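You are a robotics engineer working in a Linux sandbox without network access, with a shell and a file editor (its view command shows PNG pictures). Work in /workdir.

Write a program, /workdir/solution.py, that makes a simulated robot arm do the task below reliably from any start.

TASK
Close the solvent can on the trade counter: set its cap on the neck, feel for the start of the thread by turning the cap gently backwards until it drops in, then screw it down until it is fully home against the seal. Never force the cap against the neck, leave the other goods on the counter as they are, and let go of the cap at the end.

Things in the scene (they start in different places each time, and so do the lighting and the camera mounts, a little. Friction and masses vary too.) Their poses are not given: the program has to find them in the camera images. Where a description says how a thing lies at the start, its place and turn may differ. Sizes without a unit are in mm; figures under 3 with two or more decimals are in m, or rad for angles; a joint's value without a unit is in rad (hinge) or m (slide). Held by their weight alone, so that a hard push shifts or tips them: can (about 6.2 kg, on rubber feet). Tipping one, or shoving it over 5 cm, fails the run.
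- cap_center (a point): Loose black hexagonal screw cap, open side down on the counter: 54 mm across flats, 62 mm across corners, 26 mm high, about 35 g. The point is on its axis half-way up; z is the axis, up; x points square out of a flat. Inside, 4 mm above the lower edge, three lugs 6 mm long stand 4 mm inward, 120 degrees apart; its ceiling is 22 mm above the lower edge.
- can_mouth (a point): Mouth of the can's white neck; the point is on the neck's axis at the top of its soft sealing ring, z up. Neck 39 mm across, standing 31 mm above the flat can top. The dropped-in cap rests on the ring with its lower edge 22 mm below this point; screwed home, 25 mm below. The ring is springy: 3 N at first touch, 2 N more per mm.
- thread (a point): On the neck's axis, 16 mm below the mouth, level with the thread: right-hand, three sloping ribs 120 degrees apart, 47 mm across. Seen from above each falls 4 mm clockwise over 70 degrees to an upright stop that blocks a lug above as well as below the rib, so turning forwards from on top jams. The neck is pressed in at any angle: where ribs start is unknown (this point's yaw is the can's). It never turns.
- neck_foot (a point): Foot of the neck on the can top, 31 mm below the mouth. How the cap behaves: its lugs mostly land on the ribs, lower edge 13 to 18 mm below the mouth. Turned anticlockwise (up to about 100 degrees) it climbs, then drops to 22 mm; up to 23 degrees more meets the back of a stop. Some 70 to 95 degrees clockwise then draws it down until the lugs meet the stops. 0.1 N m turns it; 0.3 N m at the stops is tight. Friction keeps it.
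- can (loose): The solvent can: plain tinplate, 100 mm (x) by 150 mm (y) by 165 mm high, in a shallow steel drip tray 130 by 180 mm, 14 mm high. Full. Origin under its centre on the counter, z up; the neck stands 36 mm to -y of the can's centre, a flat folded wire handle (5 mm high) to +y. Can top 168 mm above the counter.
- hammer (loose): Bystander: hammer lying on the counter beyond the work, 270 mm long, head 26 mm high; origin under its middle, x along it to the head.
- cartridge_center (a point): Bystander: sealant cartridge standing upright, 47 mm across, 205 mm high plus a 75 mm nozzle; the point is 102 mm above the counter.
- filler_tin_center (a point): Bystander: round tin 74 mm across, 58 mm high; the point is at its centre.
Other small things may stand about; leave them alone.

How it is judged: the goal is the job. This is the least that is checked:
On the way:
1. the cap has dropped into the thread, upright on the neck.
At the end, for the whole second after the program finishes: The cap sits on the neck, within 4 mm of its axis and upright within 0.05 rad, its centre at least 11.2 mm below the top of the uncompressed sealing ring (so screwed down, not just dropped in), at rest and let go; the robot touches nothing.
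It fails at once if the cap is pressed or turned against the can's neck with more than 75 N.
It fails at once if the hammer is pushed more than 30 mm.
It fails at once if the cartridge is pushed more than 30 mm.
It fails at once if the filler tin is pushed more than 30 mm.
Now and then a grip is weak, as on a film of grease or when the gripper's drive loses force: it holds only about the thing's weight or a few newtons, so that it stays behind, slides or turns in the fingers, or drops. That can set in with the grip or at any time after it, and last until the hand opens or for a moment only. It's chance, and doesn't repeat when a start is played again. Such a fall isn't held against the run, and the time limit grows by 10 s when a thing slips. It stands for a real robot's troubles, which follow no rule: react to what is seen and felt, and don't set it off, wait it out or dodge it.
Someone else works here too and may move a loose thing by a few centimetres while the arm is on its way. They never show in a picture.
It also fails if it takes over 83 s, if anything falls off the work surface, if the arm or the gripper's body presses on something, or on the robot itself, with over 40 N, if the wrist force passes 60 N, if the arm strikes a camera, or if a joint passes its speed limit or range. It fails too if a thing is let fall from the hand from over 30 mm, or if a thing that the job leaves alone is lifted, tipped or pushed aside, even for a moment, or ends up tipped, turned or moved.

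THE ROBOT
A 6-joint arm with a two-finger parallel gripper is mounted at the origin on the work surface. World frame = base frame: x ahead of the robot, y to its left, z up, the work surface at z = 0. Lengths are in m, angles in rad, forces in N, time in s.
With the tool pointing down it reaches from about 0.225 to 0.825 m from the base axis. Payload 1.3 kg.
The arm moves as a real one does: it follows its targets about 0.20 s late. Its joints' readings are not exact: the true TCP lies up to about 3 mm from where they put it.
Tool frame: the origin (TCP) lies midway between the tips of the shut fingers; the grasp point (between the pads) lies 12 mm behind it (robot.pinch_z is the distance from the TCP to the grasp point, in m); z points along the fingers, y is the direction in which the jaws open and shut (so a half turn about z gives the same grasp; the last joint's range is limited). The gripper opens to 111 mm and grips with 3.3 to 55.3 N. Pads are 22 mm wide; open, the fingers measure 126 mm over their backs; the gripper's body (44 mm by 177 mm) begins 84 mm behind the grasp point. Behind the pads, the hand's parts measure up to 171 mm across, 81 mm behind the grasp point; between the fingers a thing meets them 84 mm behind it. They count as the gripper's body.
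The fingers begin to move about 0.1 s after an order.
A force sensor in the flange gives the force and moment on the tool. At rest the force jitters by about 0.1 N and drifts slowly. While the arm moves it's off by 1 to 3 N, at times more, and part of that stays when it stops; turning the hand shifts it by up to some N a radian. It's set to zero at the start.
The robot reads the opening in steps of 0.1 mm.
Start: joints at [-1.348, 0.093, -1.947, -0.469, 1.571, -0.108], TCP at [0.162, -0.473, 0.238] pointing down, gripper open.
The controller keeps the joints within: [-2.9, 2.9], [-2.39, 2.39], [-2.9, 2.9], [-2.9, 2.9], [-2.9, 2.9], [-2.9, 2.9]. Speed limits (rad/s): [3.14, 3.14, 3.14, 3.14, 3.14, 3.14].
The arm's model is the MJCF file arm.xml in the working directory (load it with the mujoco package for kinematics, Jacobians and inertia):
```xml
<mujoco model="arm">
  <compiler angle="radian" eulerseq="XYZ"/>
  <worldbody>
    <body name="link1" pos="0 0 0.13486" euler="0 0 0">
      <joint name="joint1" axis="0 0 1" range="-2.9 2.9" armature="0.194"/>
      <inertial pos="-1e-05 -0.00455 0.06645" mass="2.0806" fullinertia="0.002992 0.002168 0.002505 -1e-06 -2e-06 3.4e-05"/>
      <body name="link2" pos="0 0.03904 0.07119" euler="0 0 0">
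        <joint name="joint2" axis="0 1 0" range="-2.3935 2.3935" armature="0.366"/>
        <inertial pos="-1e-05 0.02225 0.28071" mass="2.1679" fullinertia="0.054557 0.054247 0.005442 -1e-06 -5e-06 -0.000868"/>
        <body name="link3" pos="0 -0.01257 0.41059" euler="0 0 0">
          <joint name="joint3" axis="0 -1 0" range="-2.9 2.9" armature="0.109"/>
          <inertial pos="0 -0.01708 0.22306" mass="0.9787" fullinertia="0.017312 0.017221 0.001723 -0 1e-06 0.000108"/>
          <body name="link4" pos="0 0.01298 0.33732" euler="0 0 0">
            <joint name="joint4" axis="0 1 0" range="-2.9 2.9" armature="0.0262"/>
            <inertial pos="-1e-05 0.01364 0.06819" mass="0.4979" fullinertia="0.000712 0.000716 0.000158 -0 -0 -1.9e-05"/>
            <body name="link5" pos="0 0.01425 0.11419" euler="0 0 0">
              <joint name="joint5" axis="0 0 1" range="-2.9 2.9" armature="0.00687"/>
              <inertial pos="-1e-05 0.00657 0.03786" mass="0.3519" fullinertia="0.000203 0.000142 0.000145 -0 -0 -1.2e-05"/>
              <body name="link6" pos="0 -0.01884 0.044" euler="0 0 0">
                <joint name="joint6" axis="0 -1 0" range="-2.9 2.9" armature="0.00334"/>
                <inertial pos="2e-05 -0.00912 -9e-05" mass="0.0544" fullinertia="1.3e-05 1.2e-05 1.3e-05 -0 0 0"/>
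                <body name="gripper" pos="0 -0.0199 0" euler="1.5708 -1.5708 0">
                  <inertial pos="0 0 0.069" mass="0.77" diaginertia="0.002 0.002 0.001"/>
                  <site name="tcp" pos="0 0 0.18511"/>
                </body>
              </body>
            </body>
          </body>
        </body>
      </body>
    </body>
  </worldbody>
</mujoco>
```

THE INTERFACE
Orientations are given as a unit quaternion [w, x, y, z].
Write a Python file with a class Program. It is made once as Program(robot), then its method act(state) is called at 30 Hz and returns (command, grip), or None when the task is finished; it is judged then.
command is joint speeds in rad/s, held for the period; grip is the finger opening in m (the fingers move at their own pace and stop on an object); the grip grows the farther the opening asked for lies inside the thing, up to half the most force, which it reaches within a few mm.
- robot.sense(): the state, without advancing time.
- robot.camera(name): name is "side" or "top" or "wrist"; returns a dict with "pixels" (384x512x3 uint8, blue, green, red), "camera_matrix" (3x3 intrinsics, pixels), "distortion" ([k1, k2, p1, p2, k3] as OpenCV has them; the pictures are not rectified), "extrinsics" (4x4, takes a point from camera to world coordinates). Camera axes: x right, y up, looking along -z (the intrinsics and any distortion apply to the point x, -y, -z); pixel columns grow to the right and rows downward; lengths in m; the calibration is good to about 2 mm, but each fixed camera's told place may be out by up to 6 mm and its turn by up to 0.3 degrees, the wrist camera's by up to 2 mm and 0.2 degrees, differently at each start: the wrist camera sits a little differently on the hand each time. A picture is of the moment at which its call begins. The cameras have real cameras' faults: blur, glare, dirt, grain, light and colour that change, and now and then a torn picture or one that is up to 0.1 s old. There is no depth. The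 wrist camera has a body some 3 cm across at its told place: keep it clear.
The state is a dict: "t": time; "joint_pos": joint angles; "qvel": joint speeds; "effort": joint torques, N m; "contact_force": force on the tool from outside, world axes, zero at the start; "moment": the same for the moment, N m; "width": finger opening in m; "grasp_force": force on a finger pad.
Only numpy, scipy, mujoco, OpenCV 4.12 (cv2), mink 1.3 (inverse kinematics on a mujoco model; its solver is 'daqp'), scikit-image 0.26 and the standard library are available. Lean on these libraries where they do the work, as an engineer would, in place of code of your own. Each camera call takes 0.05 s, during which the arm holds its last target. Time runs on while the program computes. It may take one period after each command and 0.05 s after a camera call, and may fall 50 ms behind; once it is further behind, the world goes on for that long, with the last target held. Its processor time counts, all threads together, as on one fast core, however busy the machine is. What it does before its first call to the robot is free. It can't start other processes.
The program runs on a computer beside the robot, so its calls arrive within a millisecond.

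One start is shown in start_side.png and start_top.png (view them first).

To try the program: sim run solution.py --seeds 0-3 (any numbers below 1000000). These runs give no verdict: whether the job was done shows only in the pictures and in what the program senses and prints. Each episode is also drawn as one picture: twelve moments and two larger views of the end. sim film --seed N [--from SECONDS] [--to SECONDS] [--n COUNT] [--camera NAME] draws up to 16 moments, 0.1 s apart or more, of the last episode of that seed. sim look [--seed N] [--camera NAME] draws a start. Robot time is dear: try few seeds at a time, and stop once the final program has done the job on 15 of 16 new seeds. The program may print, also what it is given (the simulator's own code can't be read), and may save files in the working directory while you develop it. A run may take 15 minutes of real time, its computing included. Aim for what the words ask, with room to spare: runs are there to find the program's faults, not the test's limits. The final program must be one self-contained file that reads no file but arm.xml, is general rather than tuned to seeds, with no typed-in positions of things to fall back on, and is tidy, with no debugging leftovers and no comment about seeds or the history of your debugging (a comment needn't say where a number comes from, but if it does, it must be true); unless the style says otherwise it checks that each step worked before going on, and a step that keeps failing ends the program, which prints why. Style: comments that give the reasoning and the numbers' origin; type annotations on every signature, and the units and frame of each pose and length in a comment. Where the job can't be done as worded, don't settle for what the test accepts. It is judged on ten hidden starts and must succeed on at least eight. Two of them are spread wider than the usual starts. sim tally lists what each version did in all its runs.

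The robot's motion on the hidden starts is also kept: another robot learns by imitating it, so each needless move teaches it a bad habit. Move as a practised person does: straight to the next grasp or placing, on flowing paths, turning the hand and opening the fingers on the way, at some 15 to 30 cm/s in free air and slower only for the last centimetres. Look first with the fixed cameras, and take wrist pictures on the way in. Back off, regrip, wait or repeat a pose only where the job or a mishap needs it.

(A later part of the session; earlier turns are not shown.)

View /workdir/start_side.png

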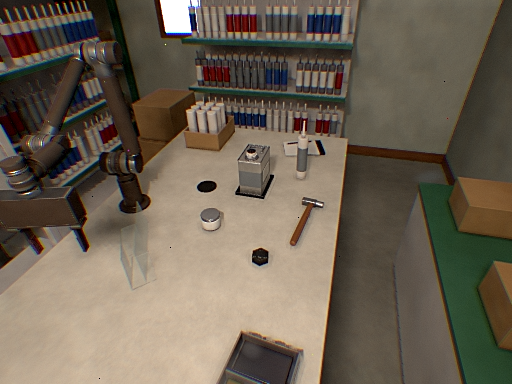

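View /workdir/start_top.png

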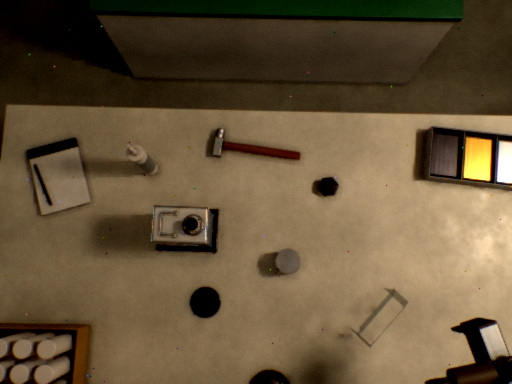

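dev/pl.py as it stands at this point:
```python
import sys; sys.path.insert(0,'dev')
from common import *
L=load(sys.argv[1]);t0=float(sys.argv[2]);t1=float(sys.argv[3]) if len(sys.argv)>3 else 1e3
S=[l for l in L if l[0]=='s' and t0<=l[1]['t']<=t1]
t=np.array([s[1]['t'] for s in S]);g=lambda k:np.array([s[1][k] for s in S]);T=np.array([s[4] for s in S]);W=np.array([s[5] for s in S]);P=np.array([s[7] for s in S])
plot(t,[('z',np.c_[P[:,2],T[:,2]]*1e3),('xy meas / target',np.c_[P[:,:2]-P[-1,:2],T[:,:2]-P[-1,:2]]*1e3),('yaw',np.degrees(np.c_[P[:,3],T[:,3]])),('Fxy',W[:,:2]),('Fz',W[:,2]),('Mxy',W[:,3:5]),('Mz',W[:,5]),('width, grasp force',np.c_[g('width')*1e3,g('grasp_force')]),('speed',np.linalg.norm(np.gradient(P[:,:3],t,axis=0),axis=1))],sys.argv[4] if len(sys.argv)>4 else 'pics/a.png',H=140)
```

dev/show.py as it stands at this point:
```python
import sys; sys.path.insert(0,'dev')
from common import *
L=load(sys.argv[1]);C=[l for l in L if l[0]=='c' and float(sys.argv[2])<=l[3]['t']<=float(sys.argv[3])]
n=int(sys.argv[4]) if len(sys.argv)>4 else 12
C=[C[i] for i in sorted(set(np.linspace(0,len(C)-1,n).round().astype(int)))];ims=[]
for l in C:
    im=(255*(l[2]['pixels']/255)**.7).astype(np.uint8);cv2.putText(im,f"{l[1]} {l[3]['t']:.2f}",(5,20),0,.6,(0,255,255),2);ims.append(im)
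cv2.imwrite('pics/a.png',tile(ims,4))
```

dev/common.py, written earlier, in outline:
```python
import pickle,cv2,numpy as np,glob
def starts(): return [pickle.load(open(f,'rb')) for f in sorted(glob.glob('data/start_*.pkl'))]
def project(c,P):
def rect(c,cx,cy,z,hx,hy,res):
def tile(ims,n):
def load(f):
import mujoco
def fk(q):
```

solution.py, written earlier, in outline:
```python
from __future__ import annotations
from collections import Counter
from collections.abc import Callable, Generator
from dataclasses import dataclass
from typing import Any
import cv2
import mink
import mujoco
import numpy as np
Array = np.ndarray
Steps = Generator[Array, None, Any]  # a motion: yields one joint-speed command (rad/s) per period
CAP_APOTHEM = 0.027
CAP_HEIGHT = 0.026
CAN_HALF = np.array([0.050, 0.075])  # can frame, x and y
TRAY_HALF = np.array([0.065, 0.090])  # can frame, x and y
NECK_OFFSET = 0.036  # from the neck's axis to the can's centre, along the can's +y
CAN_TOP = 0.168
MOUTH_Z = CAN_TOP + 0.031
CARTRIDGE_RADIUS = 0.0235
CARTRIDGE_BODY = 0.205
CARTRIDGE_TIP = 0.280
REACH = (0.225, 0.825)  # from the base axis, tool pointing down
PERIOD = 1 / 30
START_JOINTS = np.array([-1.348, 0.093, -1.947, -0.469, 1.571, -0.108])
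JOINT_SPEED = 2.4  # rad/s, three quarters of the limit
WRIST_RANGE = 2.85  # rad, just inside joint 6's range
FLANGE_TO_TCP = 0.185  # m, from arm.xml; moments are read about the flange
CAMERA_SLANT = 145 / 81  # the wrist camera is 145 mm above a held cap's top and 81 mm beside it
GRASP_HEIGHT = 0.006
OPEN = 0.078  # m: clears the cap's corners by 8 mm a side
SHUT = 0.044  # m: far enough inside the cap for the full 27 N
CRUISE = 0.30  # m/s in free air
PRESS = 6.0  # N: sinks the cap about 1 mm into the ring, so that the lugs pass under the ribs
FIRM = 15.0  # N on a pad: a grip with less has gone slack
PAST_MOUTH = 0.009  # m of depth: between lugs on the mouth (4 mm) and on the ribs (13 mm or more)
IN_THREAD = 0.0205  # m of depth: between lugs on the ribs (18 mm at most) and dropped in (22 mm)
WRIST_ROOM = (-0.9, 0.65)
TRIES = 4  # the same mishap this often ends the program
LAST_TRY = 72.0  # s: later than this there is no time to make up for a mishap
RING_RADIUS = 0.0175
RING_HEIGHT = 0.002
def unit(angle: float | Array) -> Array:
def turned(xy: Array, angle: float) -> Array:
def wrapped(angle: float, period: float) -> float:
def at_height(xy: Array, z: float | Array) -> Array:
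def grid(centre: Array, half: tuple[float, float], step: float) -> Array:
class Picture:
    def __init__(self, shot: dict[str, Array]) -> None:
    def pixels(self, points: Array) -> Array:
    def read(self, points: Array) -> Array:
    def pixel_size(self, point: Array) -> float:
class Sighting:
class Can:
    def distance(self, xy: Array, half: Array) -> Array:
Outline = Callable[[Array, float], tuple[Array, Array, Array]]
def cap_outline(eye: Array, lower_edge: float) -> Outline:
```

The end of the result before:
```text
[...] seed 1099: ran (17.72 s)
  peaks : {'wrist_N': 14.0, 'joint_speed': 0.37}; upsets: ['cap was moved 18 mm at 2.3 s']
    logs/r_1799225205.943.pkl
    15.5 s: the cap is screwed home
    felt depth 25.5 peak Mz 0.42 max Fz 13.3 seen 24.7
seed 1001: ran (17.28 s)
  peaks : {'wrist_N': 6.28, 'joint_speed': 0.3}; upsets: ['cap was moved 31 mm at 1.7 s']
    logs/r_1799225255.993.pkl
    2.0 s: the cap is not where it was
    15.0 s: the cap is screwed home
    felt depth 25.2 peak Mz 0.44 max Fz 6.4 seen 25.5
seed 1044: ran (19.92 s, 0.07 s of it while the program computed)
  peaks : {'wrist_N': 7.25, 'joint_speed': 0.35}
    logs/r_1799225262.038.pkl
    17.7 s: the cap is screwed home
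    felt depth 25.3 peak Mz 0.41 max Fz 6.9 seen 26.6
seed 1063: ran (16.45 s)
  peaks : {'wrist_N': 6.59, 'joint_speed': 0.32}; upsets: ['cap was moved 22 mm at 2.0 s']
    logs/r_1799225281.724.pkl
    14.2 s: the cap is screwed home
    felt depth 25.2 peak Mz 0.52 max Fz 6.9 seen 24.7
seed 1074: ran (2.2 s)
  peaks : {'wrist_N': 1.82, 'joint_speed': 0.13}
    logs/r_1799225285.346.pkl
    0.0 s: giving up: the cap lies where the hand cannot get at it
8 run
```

```bash
cd /workdir; python dev/pl.py logs/r_1799225206.322.pkl 6 30 pics/b.png; python dev/show.py logs/r_1799225206.322.pkl 5 19 16; cat > dev/t15.py <<'E'
import sys; sys.path.insert(0,'dev'); sys.path.insert(0,'.')
from common import *
from solution import *
C=[l[2] for l in load('logs/r_1799225285.346.pkl') if l[0]=='c'];G=grid(np.array([.525,0]),(.33,.55),.003)
p,q=Picture(C[0]),Picture(C[1]);can=find_can(p,G);cap=find_cap(p,G,0,8,.6,can);c=find_cartridge([p,q],G[::2,::2],can);print(can,cap,c)
cv2.imwrite('pics/c.png',cv2.resize(np.hstack([C[0]['pixels'],C[1]['pixels']]),None,fx=1.8,fy=1.8))
E
python dev/t15.py
```

View /workdir/pics/b.png

View /workdir/pics/a.png

View /workdir/pics/c.png

```text
Can(neck=array([0.702, 0.158]), yaw=0.4188790204786391) Sighting(xy=array([ 0.40444999, -0.26220162]), yaw=-0.24390260158744134, support=0.9791666666666666, growth=0.0013800679872445747) [ 0.399 -0.256]
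```

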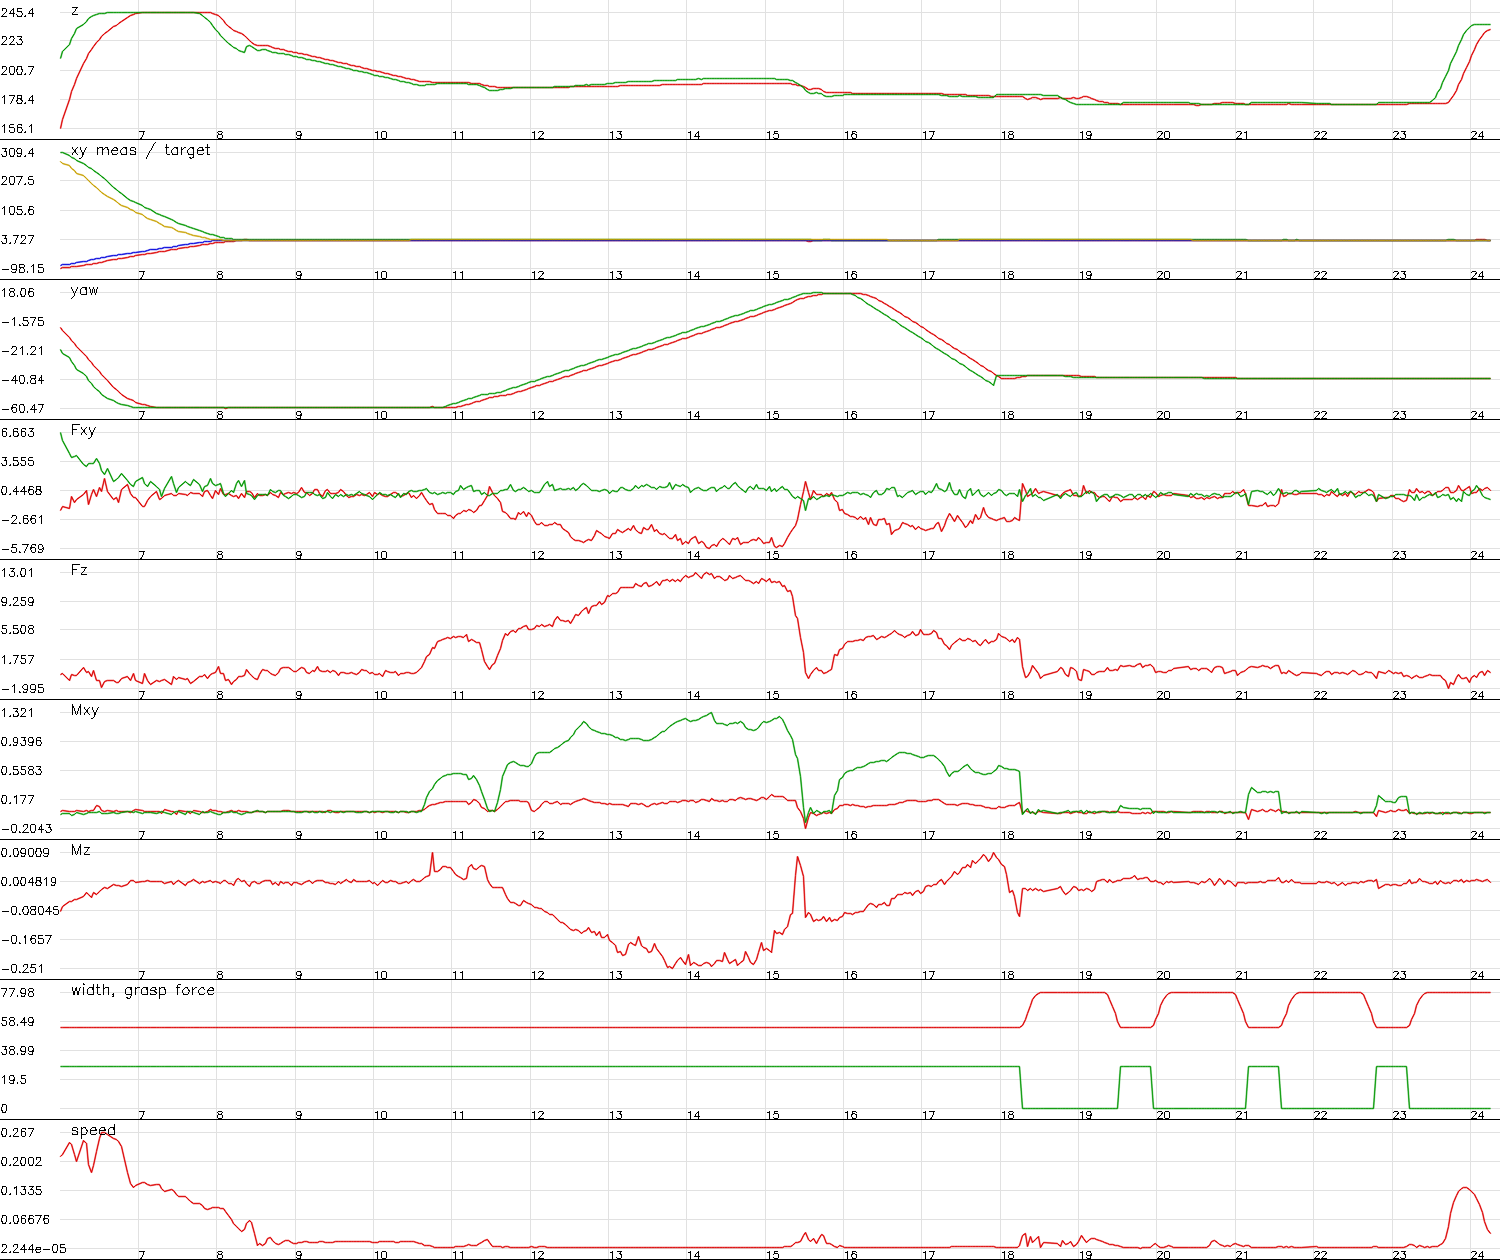

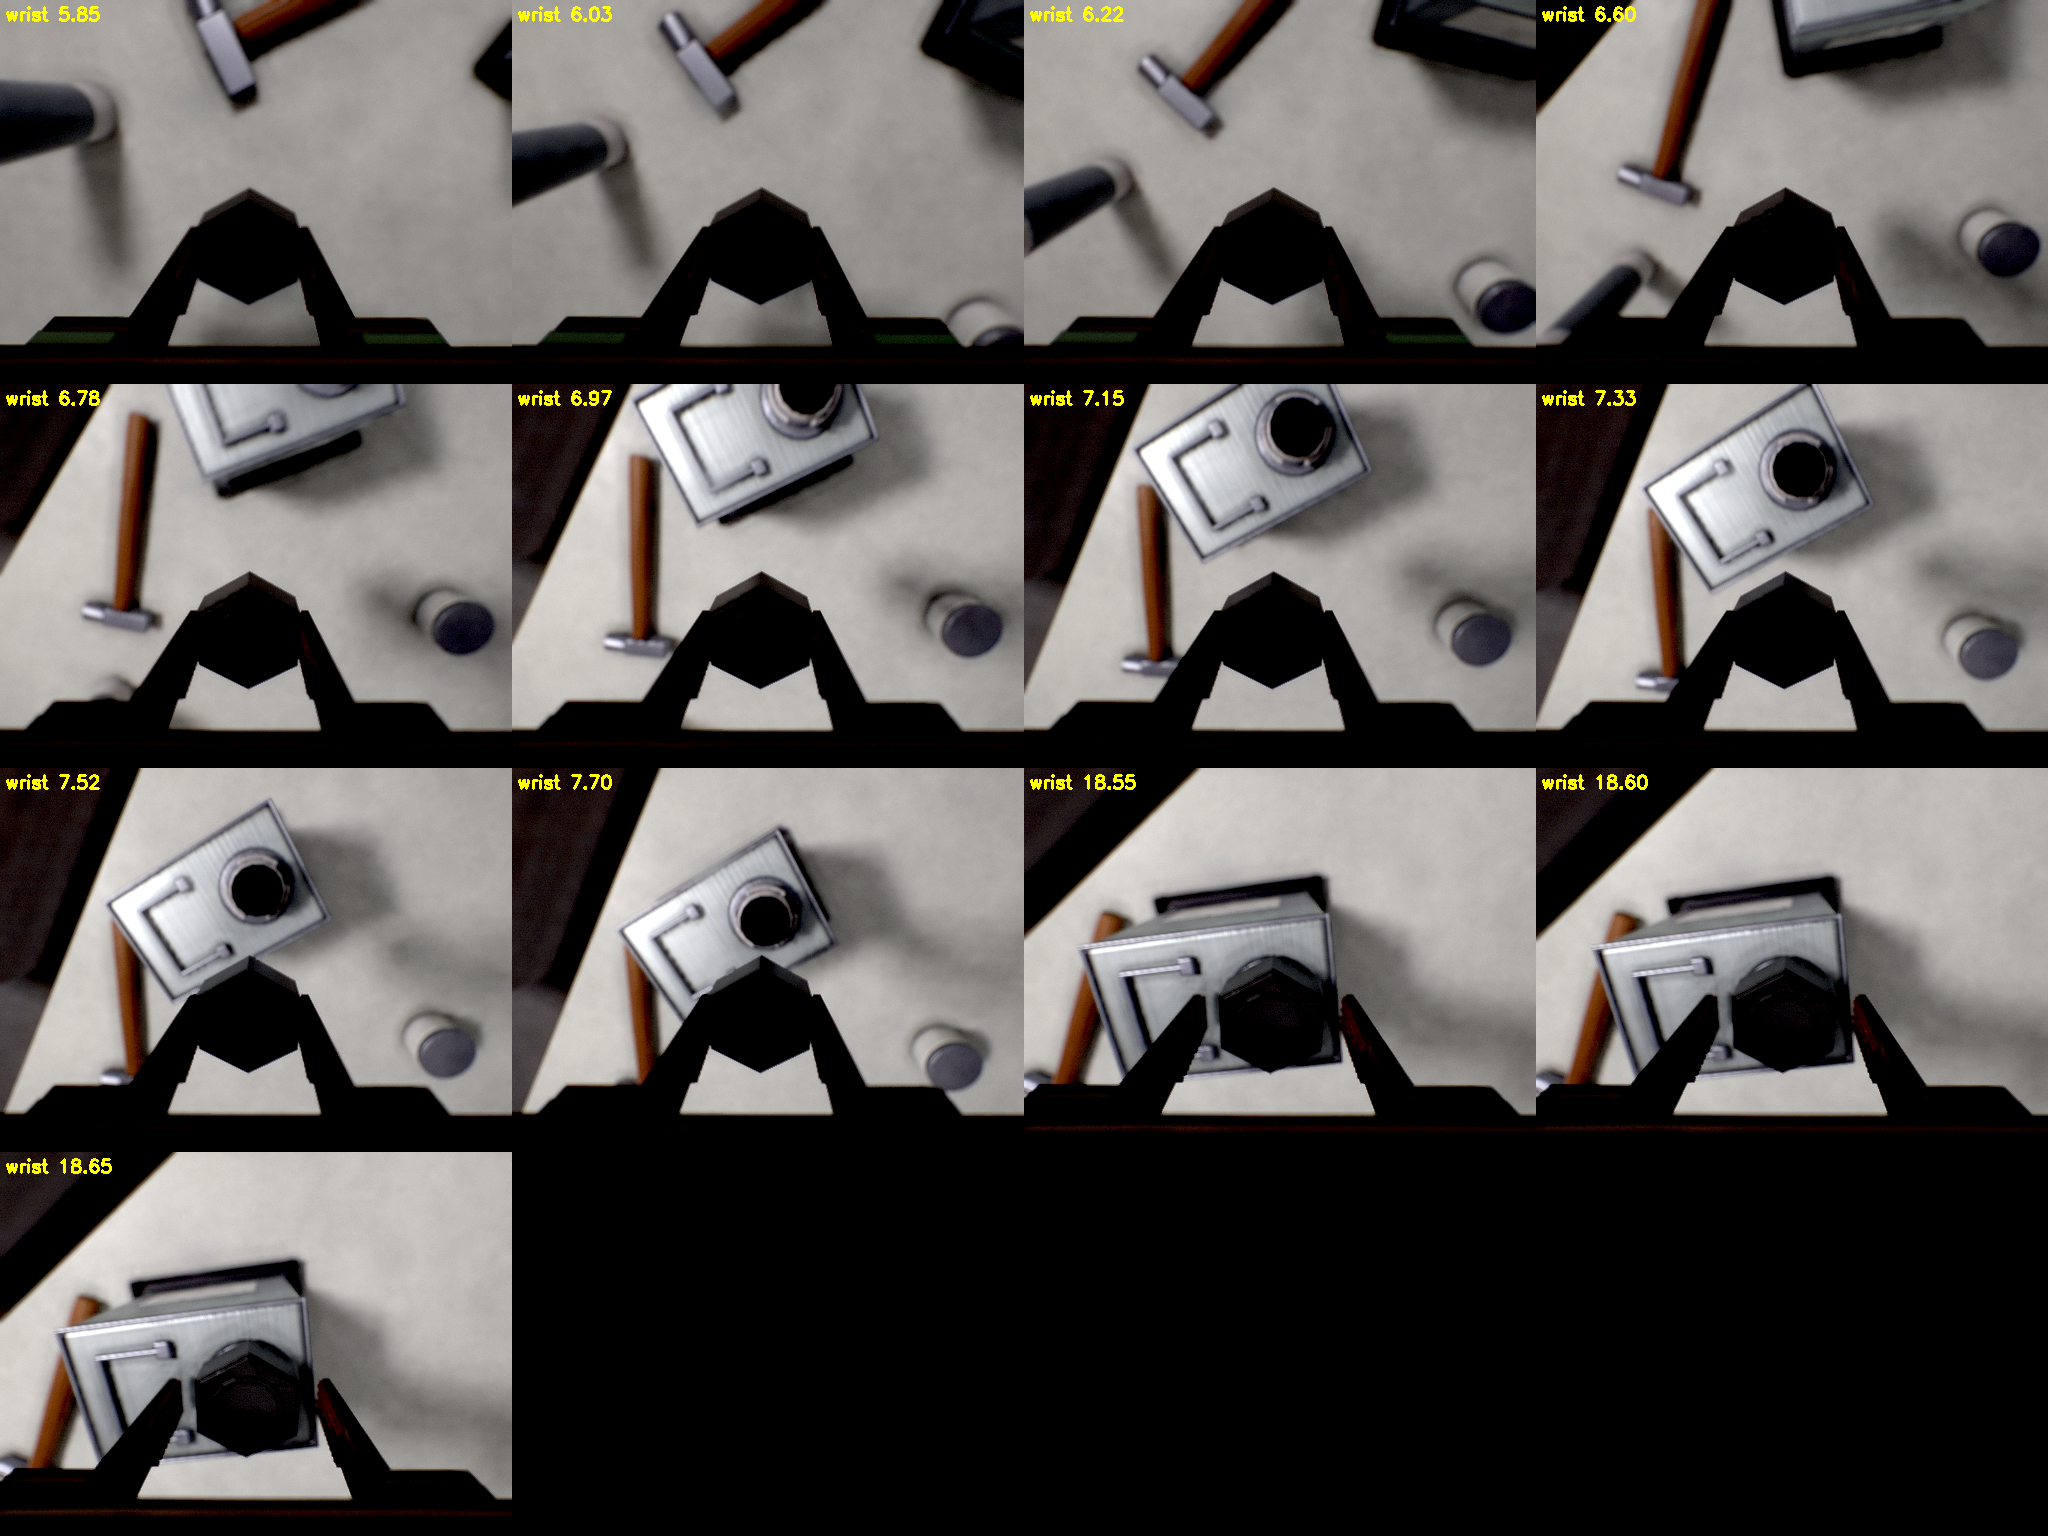

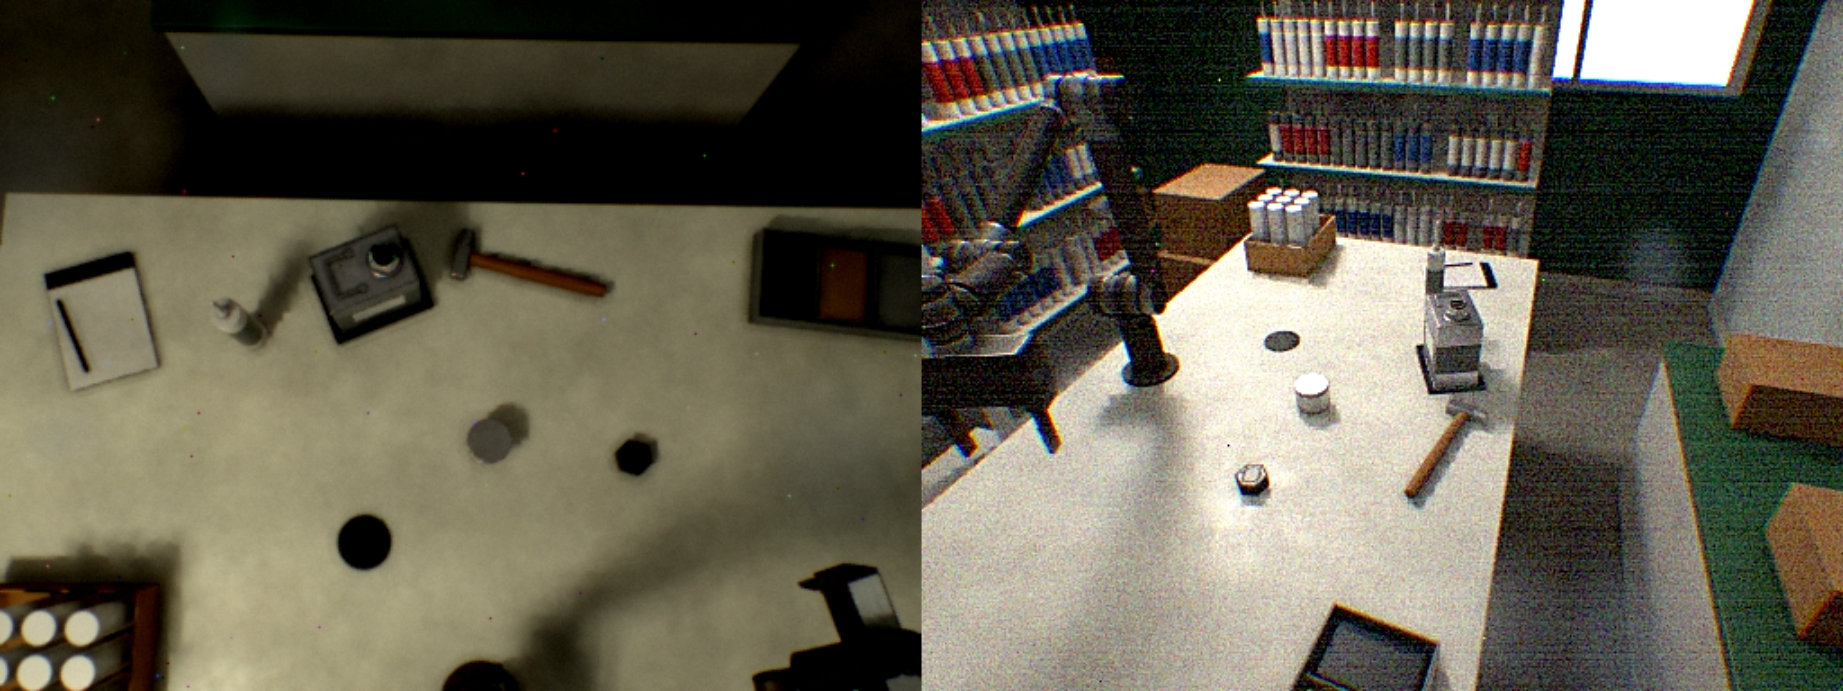

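```bash
cd /workdir; cat > dev/t16.py <<'E'
import sys; sys.path.insert(0,'dev'); sys.path.insert(0,'.')
from common import *
from solution import *
np.set_printoptions(precision=2,suppress=True,linewidth=220);A=Arm()
for f in sorted(glob.glob('logs/r_*')):
    L=load(f);R=[]
    for l in L:
        if l[0]=='c' and l[1]=='wrist' and abs(l[3]['width']-.054)<.001:
            pose=A.pose_at(l[3]['joint_pos']);p=Picture(l[2]);o=cap_outline(p.eye,pose[2]-.0066)
            c=max((fit_outline(p,o,pose[:2]+a*unit(pose[3]),pose[3]+np.pi/2,.005) for a in (0,.006)),key=lambda c:c.support)
            R.append([turned(c.xy-pose[:2],-pose[3])[0]*1e3,c.growth*1e3,c.support])
        elif R and l[0]=='c': break
    if len(R)>3: R=np.array(R[:12]);print(f[-11:-4],'x',R[:3,0],np.median(R[-3:,0]).round(2),'growth',R[:3,1],np.median(R[-3:,1]).round(2),'sup',R[:3,2],R[-3:,2].min().round(2))
E
python dev/t16.py
```

```text
091.679 x [0.56 0.89 0.4 ] -0.67 growth [ 0.01  0.04 -0.17] -0.46 sup [0.4  0.38 0.35] 0.52
091.701 x [2.06 2.02 0.77] -0.29 growth [-0.13 -0.26 -0.73] -0.4 sup [0.35 0.35 0.67] 0.62
421.048 x [2.02 1.91 1.6 ] 1.77 growth [ 0.05 -0.03 -0.22] -0.07 sup [0.67 0.69 0.75] 0.77
421.082 x [0.29 0.25 0.31] 0.21 growth [ 0.06 -0.01  0.05] 0.03 sup [0.81 0.81 0.79] 0.75
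421.400 x [-1.11 -1.09 -1.06] -0.91 growth [-0.52 -0.55 -0.51] -0.5 sup [0.69 0.69 0.67] 0.67
421.493 x [0.22 0.16 0.23] 0.17 growth [-0.37 -0.38 -0.33] -0.41 sup [0.67 0.71 0.69] 0.71
483.266 x [0.33 0.3  0.28] 0.28 growth [-0.33 -0.33 -0.33] -0.36 sup [0.54 0.58 0.6 ] 0.81
483.404 x [0.28 0.19 0.19] 0.27 growth [-0.17 -0.29 -0.26] -0.29 sup [0.56 0.67 0.67] 0.69
483.409 x [-0.87 -0.78 -0.84] -0.72 growth [-0.28 -0.26 -0.27] -0.12 sup [0.79 0.83 0.79] 0.83
483.613 x [-1.59 -1.54 -1.55] -1.49 growth [-0.42 -0.43 -0.46] -0.42 sup [0.62 0.65 0.65] 0.65
528.452 x [0.03 0.05 0.3 ] 0.33 growth [-0.19 -0.11  0.08] 0.19 sup [0.56 0.65 0.62] 0.52
534.750 x [0.63 0.6  0.55] 0.58 growth [-0.33 -0.35 -0.36] -0.3 sup [0.6  0.65 0.6 ] 0.54
537.121 x [1.74 1.64 1.68] 1.66 growth [-0.09 -0.14 -0.12] -0.15 sup [0.79 0.75 0.79] 0.77
537.881 x [0.21 0.18 0.17] 0.11 growth [ 0.04 -0.01  0.01] -0.02 sup [0.65 0.65 0.69] 0.79
582.835 x [-1.06 -1.02 -1.26] -1.14 growth [-0.15  0.01 -0.16] -0.06 sup [0.69 0.73 0.75] 0.69
585.159 x [-1.35 -1.41 -1.4 ] -1.36 growth [-0.25 -0.2  -0.21] -0.2 sup [0.65 0.67 0.67] 0.67
590.893 x [-0.84 -0.83 -0.89] -0.56 growth [-0.25 -0.24 -0.23] 0.1 sup [0.6  0.6  0.62] 0.62
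593.587 x [1.79 1.85 1.85] 1.81 growth [-0.35 -0.4  -0.36] -0.4 sup [0.6 0.6 0.6] 0.56
707.587 x [1.46 1.45 1.48] 1.54 growth [-0.33 -0.31 -0.33] -0.3 sup [0.62 0.62 0.62] 0.6
707.602 x [1.3  1.31 1.32] 1.72 growth [-0.45 -0.44 -0.46] -0.06 sup [0.6 0.6 0.6] 0.46
707.714 x [0.27 0.23 0.23] 0.25 growth [-0.22 -0.23 -0.25] -0.17 sup [0.62 0.62 0.62] 0.54
708.049 x [0.37 0.19 0.22] 0.4 growth [ 0.01 -0.13 -0.11] -0.07 sup [0.58 0.71 0.67] 0.48
446.669 x [1.43 0.3  0.07] 0.17 growth [ 0.   -0.31 -0.46] -0.43 sup [0.5  0.75 0.6 ] 0.54
446.670 x [1.82 1.89 1.91] 2.25 growth [-0.4  -0.41 -0.41] -0.11 sup [0.56 0.6  0.6 ] 0.44
446.813 x [1.53 1.28 1.  ] 1.03 growth [-0.12 -0.16 -0.36] -0.17 sup [0.44 0.4  0.6 ] 0.69
530.969 x [1.19 0.74 0.75] 0.91 growth [-0.22 -0.55 -0.51] -0.37 sup [0.56 0.75 0.73] 0.67
573.728 x [1.88 1.55 1.47] 1.32 growth [0.01 0.12 0.15] 0.04 sup [0.65 0.65 0.75] 0.73
923.336 x [-0.61 -0.64 -0.68] -0.54 growth [-0.4  -0.33 -0.35] -0.3 sup [0.62 0.65 0.67] 0.62
923.392 x [-0.72 -0.81 -0.83] -0.7 growth [-0.23 -0.3  -0.22] -0.34 sup [0.67 0.62 0.52] 0.58
923.483 x [1.05 0.73 0.63] 0.87 growth [-0.58 -0.37 -0.4 ] -0.36 sup [0.73 0.62 0.62] 0.69
923.491 x [0.45 0.18 0.11] 0.28 growth [-0.36 -0.5  -0.5 ] -0.36 sup [0.42 0.62 0.65] 0.75
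983.263 x [2.02 2.01 1.94] 1.74 growth [-0.19 -0.02 -0.05] -0.2 sup [0.71 0.65 0.65] 0.71
988.118 x [1.03 0.77 0.78] 0.71 growth [-0.37 -0.46 -0.41] -0.5 sup [0.58 0.77 0.71] 0.69
000.629 x [1.76 1.62 1.37] 1.31 growth [-0.35 -0.27 -0.39] -0.4 sup [0.79 0.56 0.79] 0.71
205.943 x [-1.04 -1.31 -1.36] -1.05 growth [-0.41 -0.32 -0.37] -0.23 sup [0.5  0.81 0.81] 0.81
206.000 x [1.19 1.22 1.05] 0.93 growth [-0.3  -0.19 -0.26] -0.27 sup [0.71 0.48 0.71] 0.69
206.209 x [0.44 0.04 0.06] 0.34 growth [-0.45 -0.5  -0.5 ] -0.29 sup [0.52 0.65 0.65] 0.67
206.322 x [3.03 2.85 2.79] 2.76 growth [-0.28 -0.36 -0.39] -0.4 sup [0.35 0.35 0.48] 0.6
255.993 x [1.35 1.13 1.16] 1.25 growth [-0.4  -0.43 -0.44] -0.35 sup [0.54 0.62 0.62] 0.56
262.038 x [1.89 1.48 1.34] 1.45 growth [-0.16 -0.14 -0.26] -0.23 sup [0.77 0.77 0.67] 0.6
281.724 x [-0.43 -0.78 -0.77] -0.74 growth [-0.55 -0.47 -0.47] -0.43 sup [0.62 0.65 0.67] 0.65
```

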